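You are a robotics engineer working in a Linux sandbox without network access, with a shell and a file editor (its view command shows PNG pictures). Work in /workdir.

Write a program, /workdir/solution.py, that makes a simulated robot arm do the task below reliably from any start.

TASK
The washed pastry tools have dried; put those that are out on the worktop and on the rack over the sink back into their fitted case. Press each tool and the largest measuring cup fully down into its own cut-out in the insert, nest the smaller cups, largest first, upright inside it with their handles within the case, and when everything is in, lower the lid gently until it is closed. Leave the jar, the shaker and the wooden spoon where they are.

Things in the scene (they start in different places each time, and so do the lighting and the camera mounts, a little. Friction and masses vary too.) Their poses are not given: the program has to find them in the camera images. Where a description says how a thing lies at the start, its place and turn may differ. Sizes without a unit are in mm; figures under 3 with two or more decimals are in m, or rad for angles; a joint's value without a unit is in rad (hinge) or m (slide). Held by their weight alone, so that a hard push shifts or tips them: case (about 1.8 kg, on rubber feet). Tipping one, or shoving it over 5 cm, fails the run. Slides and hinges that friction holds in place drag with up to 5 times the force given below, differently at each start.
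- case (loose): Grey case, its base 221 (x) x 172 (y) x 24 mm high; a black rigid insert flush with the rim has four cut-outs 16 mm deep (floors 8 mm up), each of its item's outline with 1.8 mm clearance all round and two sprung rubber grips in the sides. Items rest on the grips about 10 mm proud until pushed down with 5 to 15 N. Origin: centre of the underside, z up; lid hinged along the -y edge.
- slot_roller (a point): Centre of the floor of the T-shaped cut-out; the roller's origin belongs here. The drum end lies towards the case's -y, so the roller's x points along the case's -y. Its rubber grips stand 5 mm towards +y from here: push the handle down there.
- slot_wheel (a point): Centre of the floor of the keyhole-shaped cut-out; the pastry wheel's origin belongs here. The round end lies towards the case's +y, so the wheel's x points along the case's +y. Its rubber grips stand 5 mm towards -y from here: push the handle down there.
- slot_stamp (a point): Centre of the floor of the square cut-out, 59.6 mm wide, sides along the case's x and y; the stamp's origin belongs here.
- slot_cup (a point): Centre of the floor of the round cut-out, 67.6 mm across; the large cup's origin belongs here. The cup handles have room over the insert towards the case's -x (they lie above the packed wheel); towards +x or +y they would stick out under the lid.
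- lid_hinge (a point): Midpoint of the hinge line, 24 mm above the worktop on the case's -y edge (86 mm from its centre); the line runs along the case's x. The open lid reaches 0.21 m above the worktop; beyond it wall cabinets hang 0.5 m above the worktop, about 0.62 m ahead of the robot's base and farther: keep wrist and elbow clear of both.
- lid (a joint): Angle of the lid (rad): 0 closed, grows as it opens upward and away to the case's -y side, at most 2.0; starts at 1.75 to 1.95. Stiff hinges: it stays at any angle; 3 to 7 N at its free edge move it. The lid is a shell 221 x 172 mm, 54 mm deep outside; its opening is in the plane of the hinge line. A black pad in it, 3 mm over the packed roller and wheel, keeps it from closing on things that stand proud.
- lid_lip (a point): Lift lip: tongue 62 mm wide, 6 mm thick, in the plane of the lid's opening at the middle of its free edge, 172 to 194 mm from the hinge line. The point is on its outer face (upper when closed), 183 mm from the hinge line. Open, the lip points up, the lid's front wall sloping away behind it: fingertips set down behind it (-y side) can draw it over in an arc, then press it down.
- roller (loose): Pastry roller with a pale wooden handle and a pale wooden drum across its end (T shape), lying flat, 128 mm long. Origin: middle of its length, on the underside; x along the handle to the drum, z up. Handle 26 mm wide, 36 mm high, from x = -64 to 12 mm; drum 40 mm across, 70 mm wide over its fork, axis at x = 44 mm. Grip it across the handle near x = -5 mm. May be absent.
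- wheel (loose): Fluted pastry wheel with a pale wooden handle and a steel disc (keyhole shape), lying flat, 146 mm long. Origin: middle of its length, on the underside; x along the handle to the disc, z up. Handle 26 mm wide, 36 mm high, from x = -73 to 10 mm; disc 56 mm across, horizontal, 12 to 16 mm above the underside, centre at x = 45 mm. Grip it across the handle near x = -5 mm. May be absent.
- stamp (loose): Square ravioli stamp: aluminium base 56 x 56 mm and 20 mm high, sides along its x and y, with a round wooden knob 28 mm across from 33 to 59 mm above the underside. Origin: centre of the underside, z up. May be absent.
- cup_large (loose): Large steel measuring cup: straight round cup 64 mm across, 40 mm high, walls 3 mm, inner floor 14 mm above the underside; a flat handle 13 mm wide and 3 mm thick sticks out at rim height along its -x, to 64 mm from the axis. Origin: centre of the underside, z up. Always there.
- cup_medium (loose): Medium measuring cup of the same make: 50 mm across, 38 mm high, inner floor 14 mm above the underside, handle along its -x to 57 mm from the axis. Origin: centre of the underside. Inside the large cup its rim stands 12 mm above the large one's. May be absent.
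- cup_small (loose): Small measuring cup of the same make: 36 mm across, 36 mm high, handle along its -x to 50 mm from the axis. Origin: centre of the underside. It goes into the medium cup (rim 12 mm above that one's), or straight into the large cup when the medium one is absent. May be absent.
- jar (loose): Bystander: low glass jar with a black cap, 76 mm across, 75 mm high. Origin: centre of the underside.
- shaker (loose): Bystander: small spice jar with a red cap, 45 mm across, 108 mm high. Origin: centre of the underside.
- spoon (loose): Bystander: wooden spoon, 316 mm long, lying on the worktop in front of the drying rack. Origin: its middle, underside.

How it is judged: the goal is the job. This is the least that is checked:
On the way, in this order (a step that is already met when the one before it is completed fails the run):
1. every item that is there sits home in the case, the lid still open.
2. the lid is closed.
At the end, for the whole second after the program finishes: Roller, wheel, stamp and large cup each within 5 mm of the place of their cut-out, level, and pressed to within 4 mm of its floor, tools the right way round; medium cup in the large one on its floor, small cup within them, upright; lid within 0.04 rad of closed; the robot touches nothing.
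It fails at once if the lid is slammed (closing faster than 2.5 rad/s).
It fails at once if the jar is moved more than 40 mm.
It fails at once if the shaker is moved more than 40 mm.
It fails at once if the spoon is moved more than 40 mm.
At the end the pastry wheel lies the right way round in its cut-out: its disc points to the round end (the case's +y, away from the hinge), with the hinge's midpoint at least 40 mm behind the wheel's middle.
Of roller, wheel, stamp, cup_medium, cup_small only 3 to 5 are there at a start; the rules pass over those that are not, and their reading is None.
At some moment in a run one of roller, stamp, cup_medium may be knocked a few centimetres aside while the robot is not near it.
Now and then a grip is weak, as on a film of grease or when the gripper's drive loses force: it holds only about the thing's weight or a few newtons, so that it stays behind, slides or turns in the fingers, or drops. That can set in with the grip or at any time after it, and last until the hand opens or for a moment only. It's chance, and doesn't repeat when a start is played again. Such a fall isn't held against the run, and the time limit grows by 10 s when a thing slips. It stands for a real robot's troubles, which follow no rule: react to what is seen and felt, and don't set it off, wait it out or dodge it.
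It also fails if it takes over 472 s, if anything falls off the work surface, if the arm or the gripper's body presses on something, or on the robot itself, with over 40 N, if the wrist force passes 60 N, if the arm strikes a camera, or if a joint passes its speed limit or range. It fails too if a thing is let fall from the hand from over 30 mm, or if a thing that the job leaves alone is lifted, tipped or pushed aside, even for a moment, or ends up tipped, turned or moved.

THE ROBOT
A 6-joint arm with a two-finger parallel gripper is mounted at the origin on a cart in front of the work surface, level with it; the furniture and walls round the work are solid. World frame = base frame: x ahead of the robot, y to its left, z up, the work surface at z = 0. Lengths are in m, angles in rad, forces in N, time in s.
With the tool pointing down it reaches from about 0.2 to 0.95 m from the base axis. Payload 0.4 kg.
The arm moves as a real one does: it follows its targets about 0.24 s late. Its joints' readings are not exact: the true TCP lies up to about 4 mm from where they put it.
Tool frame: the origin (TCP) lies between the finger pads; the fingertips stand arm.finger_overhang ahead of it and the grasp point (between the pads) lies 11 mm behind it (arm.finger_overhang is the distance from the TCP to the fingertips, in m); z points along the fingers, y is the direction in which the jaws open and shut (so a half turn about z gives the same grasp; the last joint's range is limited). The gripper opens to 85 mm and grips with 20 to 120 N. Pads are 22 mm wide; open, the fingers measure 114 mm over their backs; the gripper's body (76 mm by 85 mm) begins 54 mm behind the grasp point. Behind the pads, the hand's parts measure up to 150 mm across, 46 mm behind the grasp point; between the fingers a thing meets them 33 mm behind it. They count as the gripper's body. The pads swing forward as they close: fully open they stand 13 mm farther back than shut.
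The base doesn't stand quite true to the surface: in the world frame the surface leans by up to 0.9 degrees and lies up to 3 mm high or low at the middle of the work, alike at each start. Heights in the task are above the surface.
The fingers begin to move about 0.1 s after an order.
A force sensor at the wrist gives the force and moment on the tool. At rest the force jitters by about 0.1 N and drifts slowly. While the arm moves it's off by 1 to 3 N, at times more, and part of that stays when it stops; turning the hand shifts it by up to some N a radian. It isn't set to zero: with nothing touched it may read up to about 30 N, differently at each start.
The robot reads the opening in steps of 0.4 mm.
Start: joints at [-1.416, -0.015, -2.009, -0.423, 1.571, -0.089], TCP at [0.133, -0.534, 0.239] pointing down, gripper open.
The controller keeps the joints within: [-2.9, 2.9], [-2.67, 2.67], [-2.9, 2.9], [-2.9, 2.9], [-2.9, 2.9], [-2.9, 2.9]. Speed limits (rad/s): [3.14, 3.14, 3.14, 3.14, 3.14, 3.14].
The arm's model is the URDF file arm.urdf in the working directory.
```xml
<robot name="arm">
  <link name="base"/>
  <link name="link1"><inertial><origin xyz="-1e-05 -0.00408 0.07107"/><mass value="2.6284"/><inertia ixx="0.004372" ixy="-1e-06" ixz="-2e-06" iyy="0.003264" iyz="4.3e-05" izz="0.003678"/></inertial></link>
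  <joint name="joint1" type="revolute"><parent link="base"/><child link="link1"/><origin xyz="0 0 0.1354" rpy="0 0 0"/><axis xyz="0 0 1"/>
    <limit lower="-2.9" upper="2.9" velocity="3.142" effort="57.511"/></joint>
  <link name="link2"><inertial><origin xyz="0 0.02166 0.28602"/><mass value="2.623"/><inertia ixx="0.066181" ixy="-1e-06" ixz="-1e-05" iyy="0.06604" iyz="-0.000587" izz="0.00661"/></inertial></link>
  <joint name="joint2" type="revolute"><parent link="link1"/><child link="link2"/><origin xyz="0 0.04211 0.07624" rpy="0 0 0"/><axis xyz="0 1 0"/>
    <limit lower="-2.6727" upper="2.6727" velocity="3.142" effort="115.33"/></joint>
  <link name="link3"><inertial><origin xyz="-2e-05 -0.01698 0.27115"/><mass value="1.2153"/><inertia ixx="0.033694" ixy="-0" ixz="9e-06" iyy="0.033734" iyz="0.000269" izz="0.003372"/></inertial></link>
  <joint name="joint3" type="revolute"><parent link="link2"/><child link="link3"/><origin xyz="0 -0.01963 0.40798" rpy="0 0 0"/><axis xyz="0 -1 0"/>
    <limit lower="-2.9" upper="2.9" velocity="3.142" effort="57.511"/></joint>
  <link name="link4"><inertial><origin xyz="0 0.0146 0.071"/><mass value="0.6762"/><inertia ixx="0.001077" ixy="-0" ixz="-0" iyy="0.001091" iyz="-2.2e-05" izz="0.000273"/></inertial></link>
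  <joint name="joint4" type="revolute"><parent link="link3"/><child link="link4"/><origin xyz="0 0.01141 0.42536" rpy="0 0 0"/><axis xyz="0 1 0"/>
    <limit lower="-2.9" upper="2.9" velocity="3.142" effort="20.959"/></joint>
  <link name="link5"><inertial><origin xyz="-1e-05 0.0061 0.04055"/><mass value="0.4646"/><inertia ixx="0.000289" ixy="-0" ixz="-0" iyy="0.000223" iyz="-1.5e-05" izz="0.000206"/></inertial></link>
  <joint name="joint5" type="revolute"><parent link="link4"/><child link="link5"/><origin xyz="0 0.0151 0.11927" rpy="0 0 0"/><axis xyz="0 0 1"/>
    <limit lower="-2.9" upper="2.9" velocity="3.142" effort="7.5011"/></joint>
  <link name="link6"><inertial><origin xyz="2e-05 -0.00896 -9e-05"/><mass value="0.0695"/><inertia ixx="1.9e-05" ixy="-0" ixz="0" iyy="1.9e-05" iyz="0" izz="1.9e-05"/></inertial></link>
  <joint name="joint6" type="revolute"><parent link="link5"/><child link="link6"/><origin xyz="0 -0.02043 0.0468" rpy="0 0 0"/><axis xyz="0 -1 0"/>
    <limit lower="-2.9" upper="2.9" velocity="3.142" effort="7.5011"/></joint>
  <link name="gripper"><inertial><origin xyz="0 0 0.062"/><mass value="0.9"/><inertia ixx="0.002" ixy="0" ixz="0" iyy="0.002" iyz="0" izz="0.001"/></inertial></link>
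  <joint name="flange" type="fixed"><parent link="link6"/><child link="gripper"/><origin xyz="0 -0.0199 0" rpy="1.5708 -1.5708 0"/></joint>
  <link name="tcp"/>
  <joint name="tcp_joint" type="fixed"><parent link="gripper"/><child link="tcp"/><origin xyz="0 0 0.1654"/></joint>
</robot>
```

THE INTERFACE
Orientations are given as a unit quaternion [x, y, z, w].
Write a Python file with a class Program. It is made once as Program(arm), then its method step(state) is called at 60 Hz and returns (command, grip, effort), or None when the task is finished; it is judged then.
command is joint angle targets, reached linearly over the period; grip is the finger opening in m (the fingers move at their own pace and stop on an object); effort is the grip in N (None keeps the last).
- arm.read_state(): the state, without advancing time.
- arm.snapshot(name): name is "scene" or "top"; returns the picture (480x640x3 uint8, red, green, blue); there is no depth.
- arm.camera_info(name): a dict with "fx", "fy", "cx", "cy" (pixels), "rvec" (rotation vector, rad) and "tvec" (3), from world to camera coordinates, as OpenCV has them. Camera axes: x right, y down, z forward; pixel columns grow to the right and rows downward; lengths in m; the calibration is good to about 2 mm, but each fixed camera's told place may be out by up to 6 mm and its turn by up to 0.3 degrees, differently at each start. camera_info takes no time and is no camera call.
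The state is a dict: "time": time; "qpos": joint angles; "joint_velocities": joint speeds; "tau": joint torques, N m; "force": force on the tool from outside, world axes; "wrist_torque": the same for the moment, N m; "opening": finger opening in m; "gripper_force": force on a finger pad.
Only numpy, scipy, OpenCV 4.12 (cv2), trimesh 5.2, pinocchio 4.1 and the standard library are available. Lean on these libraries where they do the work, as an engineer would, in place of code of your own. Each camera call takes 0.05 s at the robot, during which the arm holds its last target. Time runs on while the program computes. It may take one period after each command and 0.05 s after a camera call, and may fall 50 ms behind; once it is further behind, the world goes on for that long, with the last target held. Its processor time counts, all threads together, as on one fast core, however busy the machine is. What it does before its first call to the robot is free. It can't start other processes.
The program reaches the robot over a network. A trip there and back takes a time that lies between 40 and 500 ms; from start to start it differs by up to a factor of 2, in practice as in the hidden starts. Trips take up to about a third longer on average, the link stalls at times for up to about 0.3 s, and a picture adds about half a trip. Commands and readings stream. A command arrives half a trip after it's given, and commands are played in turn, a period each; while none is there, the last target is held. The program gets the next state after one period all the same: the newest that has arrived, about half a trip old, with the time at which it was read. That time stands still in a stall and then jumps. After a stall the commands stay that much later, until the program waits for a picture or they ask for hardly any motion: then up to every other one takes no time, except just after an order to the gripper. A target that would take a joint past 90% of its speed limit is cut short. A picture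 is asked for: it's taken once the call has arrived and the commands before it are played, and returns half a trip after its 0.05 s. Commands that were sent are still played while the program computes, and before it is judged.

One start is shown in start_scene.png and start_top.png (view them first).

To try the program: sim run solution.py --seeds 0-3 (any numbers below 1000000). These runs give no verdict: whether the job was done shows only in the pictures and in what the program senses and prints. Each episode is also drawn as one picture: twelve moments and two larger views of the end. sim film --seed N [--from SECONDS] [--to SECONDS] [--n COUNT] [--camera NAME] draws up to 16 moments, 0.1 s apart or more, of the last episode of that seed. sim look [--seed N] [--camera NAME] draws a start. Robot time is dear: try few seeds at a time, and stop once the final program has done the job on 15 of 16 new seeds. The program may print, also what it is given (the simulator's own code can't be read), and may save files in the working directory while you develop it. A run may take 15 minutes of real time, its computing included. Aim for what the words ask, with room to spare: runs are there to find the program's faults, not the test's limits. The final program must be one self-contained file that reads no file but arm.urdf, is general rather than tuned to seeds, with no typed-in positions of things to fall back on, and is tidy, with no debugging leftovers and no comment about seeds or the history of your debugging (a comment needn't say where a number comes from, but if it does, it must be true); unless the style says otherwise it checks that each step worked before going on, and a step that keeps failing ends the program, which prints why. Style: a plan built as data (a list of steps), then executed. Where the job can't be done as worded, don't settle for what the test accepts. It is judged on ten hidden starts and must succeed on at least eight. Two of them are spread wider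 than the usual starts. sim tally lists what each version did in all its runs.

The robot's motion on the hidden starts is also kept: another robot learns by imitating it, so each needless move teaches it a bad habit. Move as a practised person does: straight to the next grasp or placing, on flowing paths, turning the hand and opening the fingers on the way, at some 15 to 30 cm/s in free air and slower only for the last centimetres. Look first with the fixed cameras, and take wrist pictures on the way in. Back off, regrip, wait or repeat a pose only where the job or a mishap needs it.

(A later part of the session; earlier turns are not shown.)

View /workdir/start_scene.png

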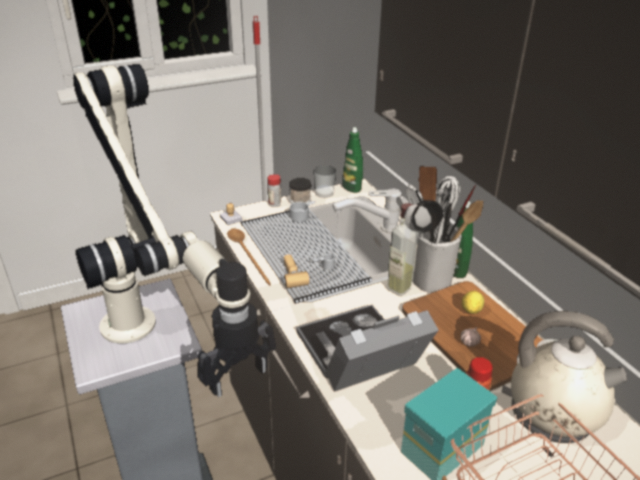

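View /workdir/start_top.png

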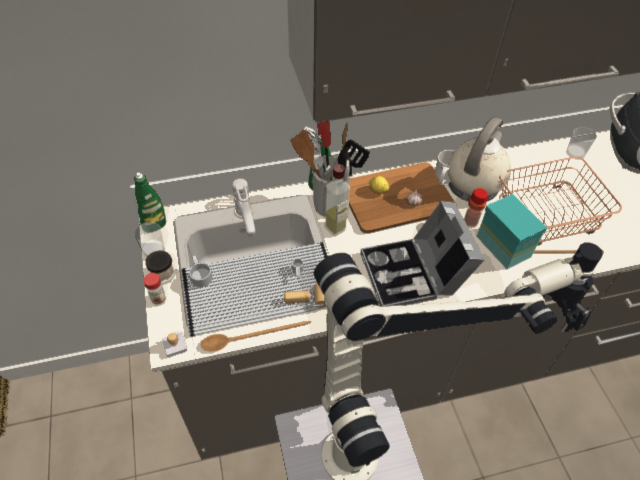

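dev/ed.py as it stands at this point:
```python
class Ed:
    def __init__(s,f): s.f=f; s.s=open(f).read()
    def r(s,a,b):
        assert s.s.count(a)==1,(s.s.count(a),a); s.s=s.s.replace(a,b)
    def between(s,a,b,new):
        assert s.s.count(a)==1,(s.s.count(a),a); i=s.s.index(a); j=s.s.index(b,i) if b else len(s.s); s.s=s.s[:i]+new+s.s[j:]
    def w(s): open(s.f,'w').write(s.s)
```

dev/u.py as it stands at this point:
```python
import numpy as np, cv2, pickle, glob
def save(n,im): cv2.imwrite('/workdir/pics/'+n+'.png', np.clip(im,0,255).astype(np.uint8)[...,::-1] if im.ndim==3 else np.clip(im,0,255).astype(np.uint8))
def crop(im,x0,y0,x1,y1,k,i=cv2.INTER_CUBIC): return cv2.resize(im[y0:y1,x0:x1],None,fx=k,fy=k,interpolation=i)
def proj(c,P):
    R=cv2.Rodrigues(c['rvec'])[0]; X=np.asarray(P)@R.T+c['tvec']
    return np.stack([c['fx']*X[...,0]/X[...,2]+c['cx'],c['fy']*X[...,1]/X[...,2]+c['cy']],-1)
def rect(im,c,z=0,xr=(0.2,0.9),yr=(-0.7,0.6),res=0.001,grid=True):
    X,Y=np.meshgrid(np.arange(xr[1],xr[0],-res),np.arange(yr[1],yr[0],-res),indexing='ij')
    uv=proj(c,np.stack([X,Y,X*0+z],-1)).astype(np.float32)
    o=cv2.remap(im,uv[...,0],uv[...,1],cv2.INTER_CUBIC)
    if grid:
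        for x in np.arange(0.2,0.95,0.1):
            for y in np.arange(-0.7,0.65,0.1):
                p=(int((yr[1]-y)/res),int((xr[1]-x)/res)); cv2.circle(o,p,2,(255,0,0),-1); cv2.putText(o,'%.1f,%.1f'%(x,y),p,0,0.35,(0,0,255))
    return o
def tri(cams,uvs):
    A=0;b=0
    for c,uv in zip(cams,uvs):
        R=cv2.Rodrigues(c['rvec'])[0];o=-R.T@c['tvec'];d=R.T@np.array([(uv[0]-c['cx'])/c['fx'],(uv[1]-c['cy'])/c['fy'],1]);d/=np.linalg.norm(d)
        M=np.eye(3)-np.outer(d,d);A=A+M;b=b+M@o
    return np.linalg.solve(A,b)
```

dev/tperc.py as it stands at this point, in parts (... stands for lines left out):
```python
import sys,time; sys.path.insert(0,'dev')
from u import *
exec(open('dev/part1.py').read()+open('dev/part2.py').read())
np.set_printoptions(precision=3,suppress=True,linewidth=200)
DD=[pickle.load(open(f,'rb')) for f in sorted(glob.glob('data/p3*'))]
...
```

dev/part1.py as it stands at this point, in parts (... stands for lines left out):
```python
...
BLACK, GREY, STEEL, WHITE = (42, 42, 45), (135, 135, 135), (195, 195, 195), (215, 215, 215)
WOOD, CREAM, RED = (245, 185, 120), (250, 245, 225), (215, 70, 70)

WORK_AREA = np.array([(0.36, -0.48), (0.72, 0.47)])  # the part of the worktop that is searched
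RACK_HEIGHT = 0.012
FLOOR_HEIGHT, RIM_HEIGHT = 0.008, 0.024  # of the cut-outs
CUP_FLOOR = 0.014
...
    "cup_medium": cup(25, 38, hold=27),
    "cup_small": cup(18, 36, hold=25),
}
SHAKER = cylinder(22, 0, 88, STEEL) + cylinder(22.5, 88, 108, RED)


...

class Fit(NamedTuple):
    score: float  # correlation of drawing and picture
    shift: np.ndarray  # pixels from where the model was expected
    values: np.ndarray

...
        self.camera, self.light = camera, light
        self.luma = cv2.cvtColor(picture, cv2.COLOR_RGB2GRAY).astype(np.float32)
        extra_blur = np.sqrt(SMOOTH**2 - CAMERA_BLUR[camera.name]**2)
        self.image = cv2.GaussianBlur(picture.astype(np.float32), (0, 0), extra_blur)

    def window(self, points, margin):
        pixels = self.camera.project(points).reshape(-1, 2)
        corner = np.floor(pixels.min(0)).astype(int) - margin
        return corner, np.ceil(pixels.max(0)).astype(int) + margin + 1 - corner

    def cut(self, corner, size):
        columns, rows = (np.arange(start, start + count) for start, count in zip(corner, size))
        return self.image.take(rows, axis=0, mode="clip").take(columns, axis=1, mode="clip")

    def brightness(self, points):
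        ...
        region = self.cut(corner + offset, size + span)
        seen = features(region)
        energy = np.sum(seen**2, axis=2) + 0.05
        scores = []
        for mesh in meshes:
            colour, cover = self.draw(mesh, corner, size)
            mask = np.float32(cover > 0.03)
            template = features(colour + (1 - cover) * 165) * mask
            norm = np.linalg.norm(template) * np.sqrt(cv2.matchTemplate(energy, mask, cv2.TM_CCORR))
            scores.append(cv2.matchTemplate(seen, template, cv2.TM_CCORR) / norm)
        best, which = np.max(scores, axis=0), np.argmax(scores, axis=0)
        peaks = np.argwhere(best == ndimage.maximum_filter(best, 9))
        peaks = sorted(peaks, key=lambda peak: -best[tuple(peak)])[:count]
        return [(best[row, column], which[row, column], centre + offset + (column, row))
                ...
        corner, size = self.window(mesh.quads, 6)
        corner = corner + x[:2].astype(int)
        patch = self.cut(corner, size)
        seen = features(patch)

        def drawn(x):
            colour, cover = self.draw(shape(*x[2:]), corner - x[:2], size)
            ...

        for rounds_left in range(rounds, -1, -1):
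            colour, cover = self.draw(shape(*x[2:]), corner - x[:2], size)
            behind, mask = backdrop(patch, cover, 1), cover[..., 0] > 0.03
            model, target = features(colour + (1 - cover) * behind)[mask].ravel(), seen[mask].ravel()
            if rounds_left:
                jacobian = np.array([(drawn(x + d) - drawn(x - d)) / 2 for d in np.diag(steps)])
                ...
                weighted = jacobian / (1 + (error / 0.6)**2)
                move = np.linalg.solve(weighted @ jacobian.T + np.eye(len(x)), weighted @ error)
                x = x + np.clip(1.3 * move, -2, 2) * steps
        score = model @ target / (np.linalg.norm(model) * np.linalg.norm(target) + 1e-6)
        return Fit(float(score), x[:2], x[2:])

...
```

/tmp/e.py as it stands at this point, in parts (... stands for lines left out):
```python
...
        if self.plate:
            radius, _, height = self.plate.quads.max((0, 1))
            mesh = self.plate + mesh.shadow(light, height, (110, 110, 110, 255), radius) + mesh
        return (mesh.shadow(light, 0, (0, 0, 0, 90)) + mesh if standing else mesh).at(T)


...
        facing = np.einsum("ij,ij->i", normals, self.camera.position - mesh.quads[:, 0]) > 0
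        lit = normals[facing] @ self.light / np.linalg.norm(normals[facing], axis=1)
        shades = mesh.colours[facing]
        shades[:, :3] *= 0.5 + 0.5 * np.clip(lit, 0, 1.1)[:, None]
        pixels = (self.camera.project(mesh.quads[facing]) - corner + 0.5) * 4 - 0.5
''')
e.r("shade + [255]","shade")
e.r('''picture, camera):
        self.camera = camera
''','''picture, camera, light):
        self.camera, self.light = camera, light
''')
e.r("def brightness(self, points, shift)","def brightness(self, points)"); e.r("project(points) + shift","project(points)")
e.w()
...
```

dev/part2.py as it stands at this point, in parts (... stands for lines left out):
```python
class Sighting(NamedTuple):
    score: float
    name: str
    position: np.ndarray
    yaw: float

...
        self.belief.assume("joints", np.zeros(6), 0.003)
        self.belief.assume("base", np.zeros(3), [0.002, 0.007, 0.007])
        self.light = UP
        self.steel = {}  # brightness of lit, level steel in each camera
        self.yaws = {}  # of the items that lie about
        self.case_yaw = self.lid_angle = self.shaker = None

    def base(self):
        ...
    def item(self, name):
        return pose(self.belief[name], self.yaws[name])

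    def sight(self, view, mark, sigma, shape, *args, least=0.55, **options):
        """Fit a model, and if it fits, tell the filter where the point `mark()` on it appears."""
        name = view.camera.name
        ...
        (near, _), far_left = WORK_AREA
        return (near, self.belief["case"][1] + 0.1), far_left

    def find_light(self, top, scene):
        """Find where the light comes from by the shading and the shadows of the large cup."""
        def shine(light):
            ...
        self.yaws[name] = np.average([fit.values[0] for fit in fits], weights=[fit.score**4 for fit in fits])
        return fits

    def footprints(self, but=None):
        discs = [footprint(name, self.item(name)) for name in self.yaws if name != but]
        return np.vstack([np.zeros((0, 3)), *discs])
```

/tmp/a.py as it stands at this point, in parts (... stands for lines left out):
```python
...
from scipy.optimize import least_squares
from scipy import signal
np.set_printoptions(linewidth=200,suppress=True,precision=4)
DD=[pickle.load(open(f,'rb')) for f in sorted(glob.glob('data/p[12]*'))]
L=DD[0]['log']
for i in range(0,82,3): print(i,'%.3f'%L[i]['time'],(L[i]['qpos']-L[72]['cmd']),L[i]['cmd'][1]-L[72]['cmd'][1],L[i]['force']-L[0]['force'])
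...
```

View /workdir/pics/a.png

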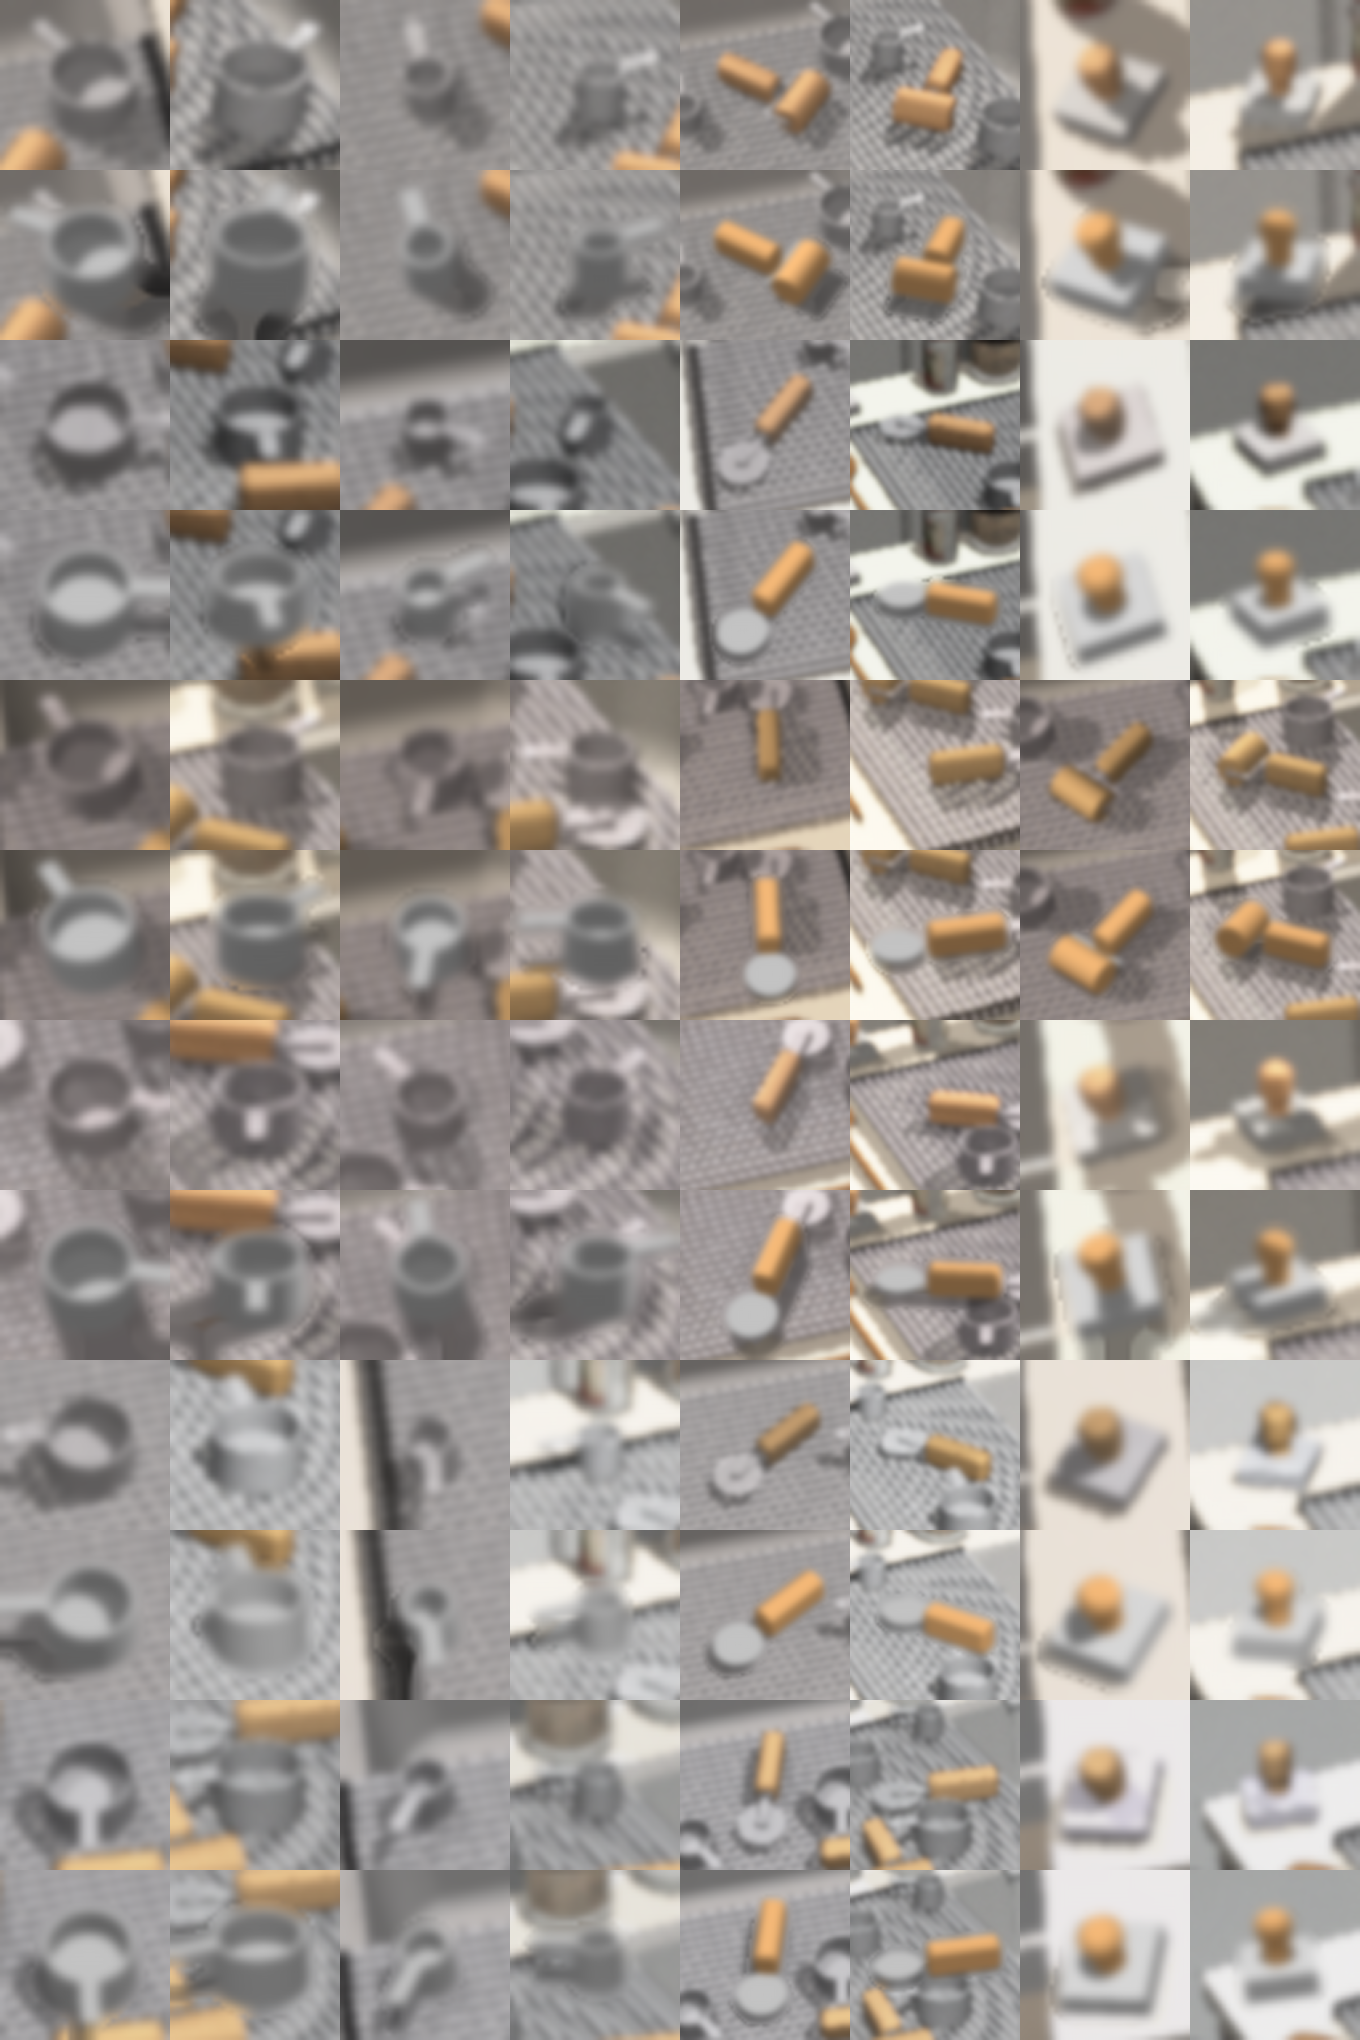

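```bash
cd /workdir; cat > /tmp/e.py <<'E'
import sys; sys.path.insert(0,'dev')
from ed import Ed
e=Ed('dev/part1.py')
e.r("(0.72, 0.47)","(0.70, 0.45)")
e.r("(0, 0, 0, 90)","(0, 0, 0, 55)")
e.r("SHAKER = cylinder(22, 0, 88, STEEL) + cylinder(22.5, 88, 108, RED)",'''# The standing bystanders: (body, cap, radius, height).
BYSTANDERS = [(cylinder(22, 0, 88, STEEL), cylinder(22.5, 88, 108, RED), 0.023, 0.108),
              (cylinder(37, 0, 60, STEEL), cylinder(38, 60, 75, BLACK), 0.038, 0.075)]''')
e.r('''    shift: np.ndarray  # pixels''','''    evidence: float  # how much of the picture the drawing explains
    shift: np.ndarray  # pixels''')
e.r('''extra_blur)

''','''extra_blur)
        self.hidden = np.zeros(self.luma.shape, np.uint8)

    def hide(self, start, end, radius):
        """Leave out of all fits what lies behind a rod."""
        ends = np.rint(self.camera.project(np.array([start, end]))).astype(int).tolist()
        width = 2 * radius * self.camera.focal[0] / np.linalg.norm(start - self.camera.position)
        cv2.line(self.hidden, *ends, 1, int(width) + 4)

''')
e.r('''picture, camera, light):
        self.camera, self.light = camera, light
''','''picture, camera, light, exposure):
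        self.camera, self.light, self.exposure = camera, light, exposure
''')
e.r("def cut(self, corner, size):","def cut(self, corner, size, layer=None):")
e.r("        return self.image.take(rows","        layer = self.image if layer is None else layer\n        return layer.take(rows")
e.r("*= 0.5 + 0.5 * np.clip(lit, 0, 1.1)[:, None]","*= self.exposure * (0.48 + 0.52 * np.clip(lit, 0, 1.1)[:, None])")
e.r("        scores = []\n        for mesh in meshes:","        scores, evidence = [], []\n        for mesh in meshes:")
e.between("            template = features(colour + (1 - cover) * 165)","        peaks = np.argwhere",'''            template = features(colour + (1 - cover) * (RACK_GREY * self.exposure)) * mask
            evidence.append(cv2.matchTemplate(seen, template / np.linalg.norm(template), cv2.TM_CCORR))
            scores.append(evidence[-1] / np.sqrt(cv2.matchTemplate(energy, mask, cv2.TM_CCORR)))
        which = np.argmax(evidence, axis=0)
        best = np.take_along_axis(np.array(scores), which[None], axis=0)[0]
''')
e.r("\nWORK_AREA =","RACK_GREY = 150  # the rack's mean brightness in the light that gives the colours above\n\nWORK_AREA =")
e.r("        seen = features(patch)\n","        seen, visible = features(patch), self.cut(corner, size, self.hidden) == 0\n")
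e.r("backdrop(patch, cover, 1), cover[..., 0] > 0.03\n","backdrop(patch, cover, 1), (cover[..., 0] > 0.03) & visible\n            if mask.sum() < 0.5 * np.sum(cover > 0.03):\n                return Fit(0.0, 0.0, x[:2], x[2:])\n")
e.between("        score = model @ target / (np","\n\n# ---",'''        evidence = float(model @ target / np.linalg.norm(model))
        return Fit(evidence / float(np.linalg.norm(target) + 1e-6), evidence, x[:2], x[2:])
''')
e.w()
e=Ed('dev/part2.py')
e.r("        self.steel = {}  # brightness of lit, level steel in each camera\n","        self.exposure = dict.fromkeys(self.cameras, 1.0)\n        self.bystanders = []  # (x, y, radius, height)\n")
e.r("self.shaker = None","self.rack = None")
e.r("    def sight(self",'''    def view(self, name, picture):
        return View(picture, self.camera(name), self.light, self.exposure[name])

    def hide_bystanders(self, view):
        for x, y, radius, height in self.bystanders:
            view.hide(np.array([x, y, 0.07]), np.array([x, y, height]), radius)

    def hide_arm(self, view, q):
        shoulder, elbow, forearm, wrist = (self.joint(q, number) for number in (2, 3, 4, 6))
        view.hide(shoulder[:3, 3], apply(shoulder, (0, 0, 0.4)), 0.04)
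        view.hide(apply(elbow, (0, -0.01, 0)), apply(elbow, (0, 0.085, 0)), 0.058)
        view.hide(apply(elbow, (0, -0.025, 0)), apply(forearm, (0, -0.03, 0)), 0.03)
        view.hide(apply(forearm, (0, -0.06, 0)), forearm[:3, 3], 0.032)
        view.hide(apply(forearm, (0, 0.015, 0)), apply(forearm, (0, 0.015, 0.19)), 0.034)
        view.hide(wrist[:3, 3], apply(self.hand(q), (0, 0, 0.04)), 0.055)

    def sight(self''')
e.between("    def find_light","    def footprints",'''    def find_rack(self, top, scene):
        """The rack is the striped rectangle beside the case; its brightness tells the exposure."""
        axes = [np.arange(low, high, 0.002) for low, high in zip(*self.area_beside_case())]
        grid = np.stack(np.meshgrid(*axes, [RACK_HEIGHT], indexing="ij"), axis=-1)[:, :, 0]
        ripple = np.abs(np.gradient(top.brightness(grid), axis=0))
        spans = []
        for across in (1, 0):
            profile = ndimage.median_filter(ripple.mean(across), 15)
            runs, _ = ndimage.label(profile > 0.6 * np.percentile(profile, 70))
            spans.append(np.flatnonzero(runs == 1 + np.argmax(np.bincount(runs)[1:])))
        rack = grid[np.ix_(*spans)]
        self.rack = rack[0, 0, :2] - 0.005, rack[-1, -1, :2] + 0.005
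        for view in (top, scene):
            grey = np.median(ndimage.uniform_filter(view.brightness(rack), 10))
            view.exposure = self.exposure[view.camera.name] = float(grey) / RACK_GREY

    def find_bystanders(self, top):
        self.bystanders = []
        for body, cap, radius, height in BYSTANDERS:
            found = self.candidates(top, (body + cap).at, [0.0], self.area_beside_case(), 0.0, 1, strips=3)
            self.bystanders += [(*position[:2], radius, height) for score, position, _ in found if score > 0.5]
            self.bs=found[0][0]

    def ground(self, camera, pixel):
        """The point on the case, the rack or the worktop that is seen at a pixel."""
        on_case, on_rack = camera.point_at(pixel, RIM_HEIGHT), camera.point_at(pixel, RACK_HEIGHT)
        if np.all(np.abs(apply(np.linalg.inv(self.case()), on_case)[:2]) < (0.11, 0.086)):
            return on_case
        if np.all(self.rack[0] < on_rack[:2]) and np.all(on_rack[:2] < self.rack[1]):
            return on_rack
        return camera.point_at(pixel, 0.0)

    def find_light(self, top, scene):
        """Find where the light comes from by the shading and the shadows of the large cup."""
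        item = ITEMS["cup_large"]

        def shine(light):
            self.light = top.light = scene.light = light

        def merit(light):
            shine(light)
            return sum(view.fit(lambda: item.drawn(T, light), rounds=0).evidence for view, T in poses)

        compass = [np.array([np.cos(a), np.sin(a), 0]) for a in np.arange(8) * np.pi / 4]
        lights = [UP] + [UP + slant * direction for slant in (0.4, 0.9) for direction in compass]
        trials = []
        for light in lights:
            shine(light)
            trials += [(score, position, light) for score, position, _ in self.candidates(
                top, lambda T: item.drawn(T, light, with_handle=False), [0.0], self.rack, RACK_HEIGHT, 1, strips=2)]
        _, position, light = max(trials, key=lambda trial: trial[0])
        for step in (0.3, 0.2, 0.1):
            shine(light)
            yaw = self.handle_yaw(item, position, (top, scene))
            poses = []
            for view in (scene, top):
                shift = view.fit(lambda: item.drawn(pose(position, yaw), light), reach=1, rounds=1).shift
                poses.append((view, pose(view.camera.point_at(view.camera.project(position) + shift, RACK_HEIGHT), yaw)))
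            position = poses[1][1][:3, 3]
            light = max([light] + [light + step * direction for direction in compass], key=merit)
        shine(light)

    @staticmethod
    def steel_misfit(item, T, view):
        """How far the item's flat steel part is from looking even, and brighter than the rack."""
        ratio = view.brightness(apply(T, item.steel)) / (RACK_GREY * view.exposure)
        return np.mean(np.abs(ratio / np.clip(ratio.mean(), 1.2, 1.5) - 1))

    def handle_yaw(self, item, position, views):
        """The turn of a cup, from where its handle shows."""
        yaws = np.arange(0, 2 * np.pi, np.pi / 30)
        misfits = np.array([sum(self.steel_misfit(item, pose(position, yaw), view) for view in views) for yaw in yaws])
        dips = np.flatnonzero(misfits == ndimage.minimum_filter(misfits, 5, mode="wrap"))

        def merit(index):
            mesh = item.drawn(pose(position, yaws[index]), self.light)
            return sum(view.fit(lambda: mesh, rounds=0).evidence for view in views) - 15 * misfits[index]

        return yaws[max(sorted(dips, key=misfits.__getitem__)[:4], key=merit)]

    def judge(self, name, position, yaw, top, scene):
        """Score a candidate in both pictures."""
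        item = ITEMS[name]
        fit = top.fit(lambda turn: item.drawn(pose(position, turn), self.light), [yaw], [0.08], rounds=2)
        place, yaw = self.ground(top.camera, top.camera.project(position) + fit.shift), fit.values[0]
        check = scene.fit(lambda: item.drawn(pose(place, yaw), self.light), reach=2, rounds=1)
        evidence = fit.evidence + check.evidence
        if item.steel is not None:
            evidence -= 15 * sum(self.steel_misfit(item, pose(place, yaw), view) for view in (top, scene))
        return Sighting(0.6 * fit.score + 0.4 * check.score, evidence, name, place, yaw)

    def find_items(self, names, area, top, scene):
        """Look for the named items all over an area; the best matches claim their places first."""
        sightings = []
        for name in names:
            self.yaws.pop(name, None)
            item = ITEMS[name]
            step, strips = (np.pi / 6, 2) if item.handle else (np.pi / 12, 1)
            found = self.candidates(top, lambda T: item.drawn(T, self.light), np.arange(0, item.symmetry, step),
                                    area, RACK_HEIGHT, 5, strips)
            sightings += [self.judge(name, position, yaw, top, scene)
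                          for score, position, yaw in found if score > max(0.42, found[0][0] - 0.2)]
        self.dbg = sightings
        for score, _, name, position, yaw in sorted(sightings, key=lambda seen: -seen.evidence * seen.score**2):
            overlap = -gap(footprint(name, pose(position, yaw))[:1 if ITEMS[name].handle else None], self.footprints())
            if score > 0.6 and name not in self.yaws and overlap < 0.015:
                self.belief.assume(name, position, [0.005, 0.005, 0.0005])
                self.yaws[name] = yaw
                self.measure(name, top, scene)

    def measure(self, name, *views):
        """Refine the place and the turn of an item that has been found."""
        item = ITEMS[name]
        if item.handle:
            self.yaws[name] = self.handle_yaw(item, self.belief[name], views)
        fits = [self.sight(view, lambda: self.belief[name], 0.25,
                           lambda yaw: item.drawn(pose(self.belief[name], yaw), self.light),
                           [self.yaws[name]], [0.06], reach=1) for view in views]
        self.yaws[name] = np.average([fit.values[0] for fit in fits], weights=[fit.score**4 + 1e-6 for fit in fits])
        return fits

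''')
e.r("    score: float\n","    score: float\n    evidence: float\n")
e.w()
E
python3 /tmp/e.py; cat > dev/tperc.py <<'E'
import sys,time; sys.path.insert(0,'dev')
from u import *
exec(open('dev/part1.py').read()+open('dev/part2.py').read())
np.set_printoptions(precision=3,suppress=True,linewidth=200)
DD=[pickle.load(open(f,'rb')) for f in sorted(glob.glob('data/p3*'))+sorted(glob.glob('data/p[12]*'))]
K=Kinematics(); tiles=[];W=[]
for i,d in enumerate(DD):
    t=time.process_time(); w=World(d['cam'],K); sh=d['shots'][0]; q=sh['st']['qpos']
    V=[w.view(n,sh['im'][n]) for n in('top','scene')]
    for v in V: w.sight_wrist(v,q,9)
    w.find_case(*V); t1=time.process_time(); w.find_rack(*V); w.find_bystanders(V[0]); w.hide_bystanders(V[0]); w.find_light(*V); t2=time.process_time(); w.find_items(ITEMS,w.area_beside_case(),*V); W.append((w,V,q))
    print(i,'t %.1f %.1f %.1f'%(t1-t,t2-t1,time.process_time()-t2),w.light[:2].round(1),np.ravel(w.rack),np.array(w.bystanders)[:,:2].ravel().round(2),end=' ')
    im=crop(sh['im']['top'],135,225,365,365,2.1)
    for n in ITEMS:
        c=n[4] if 'cup' in n else n[0].upper()
        ss=sorted([s for s in w.dbg if s.name==n],key=lambda s:-s.evidence*s.score**2)
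        if n in w.yaws:
            print(c+'+%.2f'%ss[0].score+('(%.2f)'%(ss[1].evidence*ss[1].score**2/ss[0].evidence/ss[0].score**2) if len(ss)>1 else ''),end=' ')
            uv=(V[0].camera.project(apply(w.item(n),[(0,0,.038),(-.07,0,.038),(-.09,0,.038)]))-[135,225]+.5)*2.1
            cv2.line(im,*[tuple(p) for p in uv[1:].astype(int).tolist()],(255,0,0)); cv2.putText(im,c,tuple(uv[0].astype(int).tolist()),0,.5,(0,0,255))
        else: print(c+'-%.2f'%max([0]+[s.score for s in ss if gap(footprint(n,pose(s.position,s.yaw))[:1 if ITEMS[n].handle else None],w.footprints())>-.015]),end=' ')
    print()
    tiles.append(im)
tiles+=[im*0]*(-len(tiles)%4)
for k,n in((0,'a'),(20,'b')): save(n,np.vstack([np.hstack(tiles[i:i+4]) for i in range(k,min(k+20,len(tiles)),4)]))
E
OMP_NUM_THREADS=1 python3 dev/tperc.py
```

View /workdir/pics/a.png

```text
0 t 0.5 0.6 1.4 [0.6 0.7] [ 0.369 -0.108  0.671  0.344] [0.58 0.42] W-0.00 R+0.88 S+0.88 l+0.72 m-0.00 s+0.81 
1 t 0.5 0.3 1.0 [0. 0.] [ 0.417 -0.103  0.677  0.343] [0.59 0.42] W+0.68(0.68) R+0.78(0.29) S+0.88 l+0.82 m+0.75 s+0.86 
2 t 0.5 0.4 1.3 [0. 0.] [ 0.401 -0.099  0.677  0.345] [0.57 0.42] W+0.82(0.61) R+0.82 S+0.91 l+0.87 m+0.72(0.69) s+0.89 
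3 t 0.5 0.4 1.4 [-0.1 -0.1] [ 0.419 -0.098  0.667  0.344] [0.58 0.41] W+0.65(0.95) R+0.81 S+0.85 l+0.70 m-0.00 s+0.75(0.99) 
4 t 0.4 0.3 1.0 [ 0.1 -0.1] [ 0.411 -0.096  0.667  0.344] [0.55 0.41] W+0.73(0.66) R-0.00 S-0.00 l+0.90 m+0.88(0.99) s+0.89 
5 t 0.4 0.4 1.1 [0.2 0.1] [ 0.377 -0.103  0.675  0.341] [0.59 0.43] W+0.73(0.68) R-0.00 S+0.89 l+0.82 m+0.76 s-0.41 
6 t 0.4 0.3 1.0 [0. 0.] [ 0.381 -0.1    0.679  0.34 ] [0.58 0.42] W-0.00 R+0.84(0.19) S+0.89 l+0.91 m+0.79 s+0.84(0.55) 
7 t 0.4 0.3 1.1 [ 0.1 -0.1] [ 0.417 -0.102  0.671  0.344] [0.58 0.43] W+0.82(0.70) R+0.87(0.15) S+0.90(0.18) l+0.74 m+0.88 s+0.87(0.38) 
8 t 0.4 0.4 1.1 [ 0.  -0.1] [ 0.413 -0.103  0.669  0.343] [0.54 0.43] W+0.75(1.00) R+0.79 S+0.89 l+0.88 m+0.78 s+0.73(0.62) 
9 t 0.4 0.4 1.2 [-0.3 -0.9] [ 0.413 -0.103  0.669  0.351] [0.58 0.43] W-0.50 R-0.35 S+0.85 l+0.72 m+0.73 s+0.69(0.24) 
10 t 0.4 0.3 1.5 [0.  0.1] [ 0.419 -0.099  0.669  0.345] [0.59 0.42] W+0.81(0.67) R+0.82(0.18) S-0.30 l+0.91 m-0.00 s+0.86(0.21) 
11 t 0.4 0.5 1.7 [0.2 0.1] [ 0.377 -0.1    0.677  0.344] [0.59 0.41] W+0.80(0.55) R+0.84(0.28) S+0.81(0.21) l+0.67 m-0.00 s+0.82(0.28) 
12 t 0.5 0.6 1.6 [-0.2  0.4] [ 0.377 -0.105  0.703  0.345] [0.56 0.43] W+0.84(0.89) R+0.84(0.30) S-0.00 l-0.56 m+0.73 s-0.54 
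13 t 0.5 0.5 1.6 [ 0.1 -0. ] [ 0.415 -0.099  0.663  0.343] [0.57 0.42] W+0.81(0.52) R-0.00 S+0.84 l+0.92 m+0.91 s+0.70(0.83) 
14 t 0.6 0.5 1.6 [-0.1  0.1] [ 0.417 -0.1    0.675  0.344] [0.56 0.42] W+0.79(0.71) R+0.84(0.19) S+0.92 l+0.84 m-0.00 s+0.65(0.75) 
15 t 0.5 0.6 1.5 [1.2 0.1] [ 0.375 -0.096  0.669  0.346] [0.56 0.4 ] W+0.81(0.74) R-0.00 S+0.77 l+0.82 m+0.72 s-0.00 
16 t 0.6 0.6 1.6 [ 0.2 -0.1] [ 0.373 -0.101  0.669  0.343] [0.58 0.42] W-0.00 R+0.82(0.24) S+0.88 l+0.80 m+0.87 s-0.59 
17 t 0.6 0.6 1.6 [0. 0.] [ 0.413 -0.099  0.667  0.341] [0.57 0.42] W+0.76(0.79) R+0.83(0.28) S-0.00 l+0.84 m+0.79 s+0.84 
18 t 0.6 0.6 1.2 [ 0.1 -0.1] [ 0.411 -0.099  0.667  0.345] [0.59 0.41] W+0.78(0.71) R+0.85 S+0.91 l+0.88 m+0.77 s+0.90 
19 t 0.4 0.4 1.2 [ 0.1 -0.5] [ 0.375 -0.102  0.669  0.344] [0.58 0.42] W+0.78(0.71) R-0.00 S+0.88 l+0.86 m-0.00 s+0.76(0.21) 
20 t 0.4 0.4 1.2 [0.  0.1] [ 0.417 -0.097  0.667  0.345] [0.58 0.43] W+0.84(0.56) R+0.77 S+0.89 l+0.84 m+0.82 s+0.84(0.34) 
21 t 0.5 0.5 1.4 [ 0.1 -0.1] [ 0.415 -0.099  0.671  0.343] [0.54 0.4 ] W-0.00 R+0.82 S-0.00 l+0.82 m+0.69(1.00) s+0.88 
22 t 0.4 0.6 1.7 [ 0.4 -0.3] [ 0.375 -0.1    0.671  0.346] [0.58 0.43] W+0.80(0.67) R+0.81(0.28) S+0.82 l+0.61 m+0.77 s+0.77(0.49) 
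23 t 0.4 0.4 1.2 [ 0.1 -0.1] [ 0.413 -0.097  0.675  0.341] [0.43 0.42 0.67 0.42] W+0.81(0.57) R+0.85(0.33) S+0.86(0.15) l+0.88 m-0.00 s-0.57 
24 t 0.4 0.4 1.1 [0.1 0.2] [ 0.413 -0.104  0.673  0.348] [0.57 0.42] W+0.87(0.62) R+0.83(0.24) S+0.91 l+0.89 m+0.84 s+0.84 
25 t 0.5 0.4 1.1 [ 0.1 -0.1] [ 0.411 -0.096  0.671  0.344] [0.58 0.43] W-0.00 R+0.89 S+0.89 l+0.82 m-0.00 s+0.81 
26 t 0.4 0.4 1.2 [0. 0.] [ 0.413 -0.093  0.667  0.345] [0.54 0.42] W+0.64(0.65) R+0.80(0.22) S+0.93 l+0.90 m+0.80 s-0.56 
27 t 0.4 0.4 1.2 [0.6 0.4] [ 0.373 -0.103  0.695  0.347] [0.56 0.42] W+0.77(0.55) R+0.86(0.16) S+0.80(0.07) l+0.69 m-0.00 s+0.61(0.41) 
28 t 0.4 0.4 1.1 [0. 0.] [ 0.413 -0.096  0.671  0.342] [0.56 0.42] W+0.83(0.69) R-0.00 S+0.89 l+0.88 m+0.85 s+0.84 
29 t 0.5 0.4 1.4 [0.2 0. ] [ 0.415 -0.099  0.665  0.347] [0.58 0.43] W+0.82(0.73) R+0.82(0.33) S+0.91 l+0.80 m+0.86(0.36) s+0.87 
30 t 0.6 0.5 1.3 [0. 0.] [ 0.413 -0.095  0.669  0.341] [0.58 0.42] W+0.84(0.66) R+0.83(0.18) S-0.00 l+0.89 m-0.49 s+0.83 
31 t 0.6 0.6 1.7 [0.1 0. ] [ 0.375 -0.095  0.675  0.345] [0.58 0.43] W+0.83(0.55) R+0.85 S+0.91 l+0.67 m-0.54 s+0.85 
32 t 0.6 0.6 1.6 [-0.   0.1] [ 0.411 -0.095  0.665  0.347] [0.56 0.42] W+0.78(0.67) R+0.79(0.28) S+0.89 l+0.86(0.99) m-0.48 s+0.81 
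33 t 0.4 0.5 1.9 [-0.  -0.2] [ 0.405 -0.096  0.675  0.346] [0.54 0.41] W+0.88(0.78) R+0.87(0.18) S+0.90(0.15) l+0.72 m-0.00 s+0.63(0.55) 
34 t 0.6 0.5 1.5 [0.3 0.1] [ 0.399 -0.038  0.673  0.348] [0.54 0.43] W+0.63(0.96) R+0.85(0.15) S+0.91 l+0.83 m+0.89 s+0.74(0.51)
```

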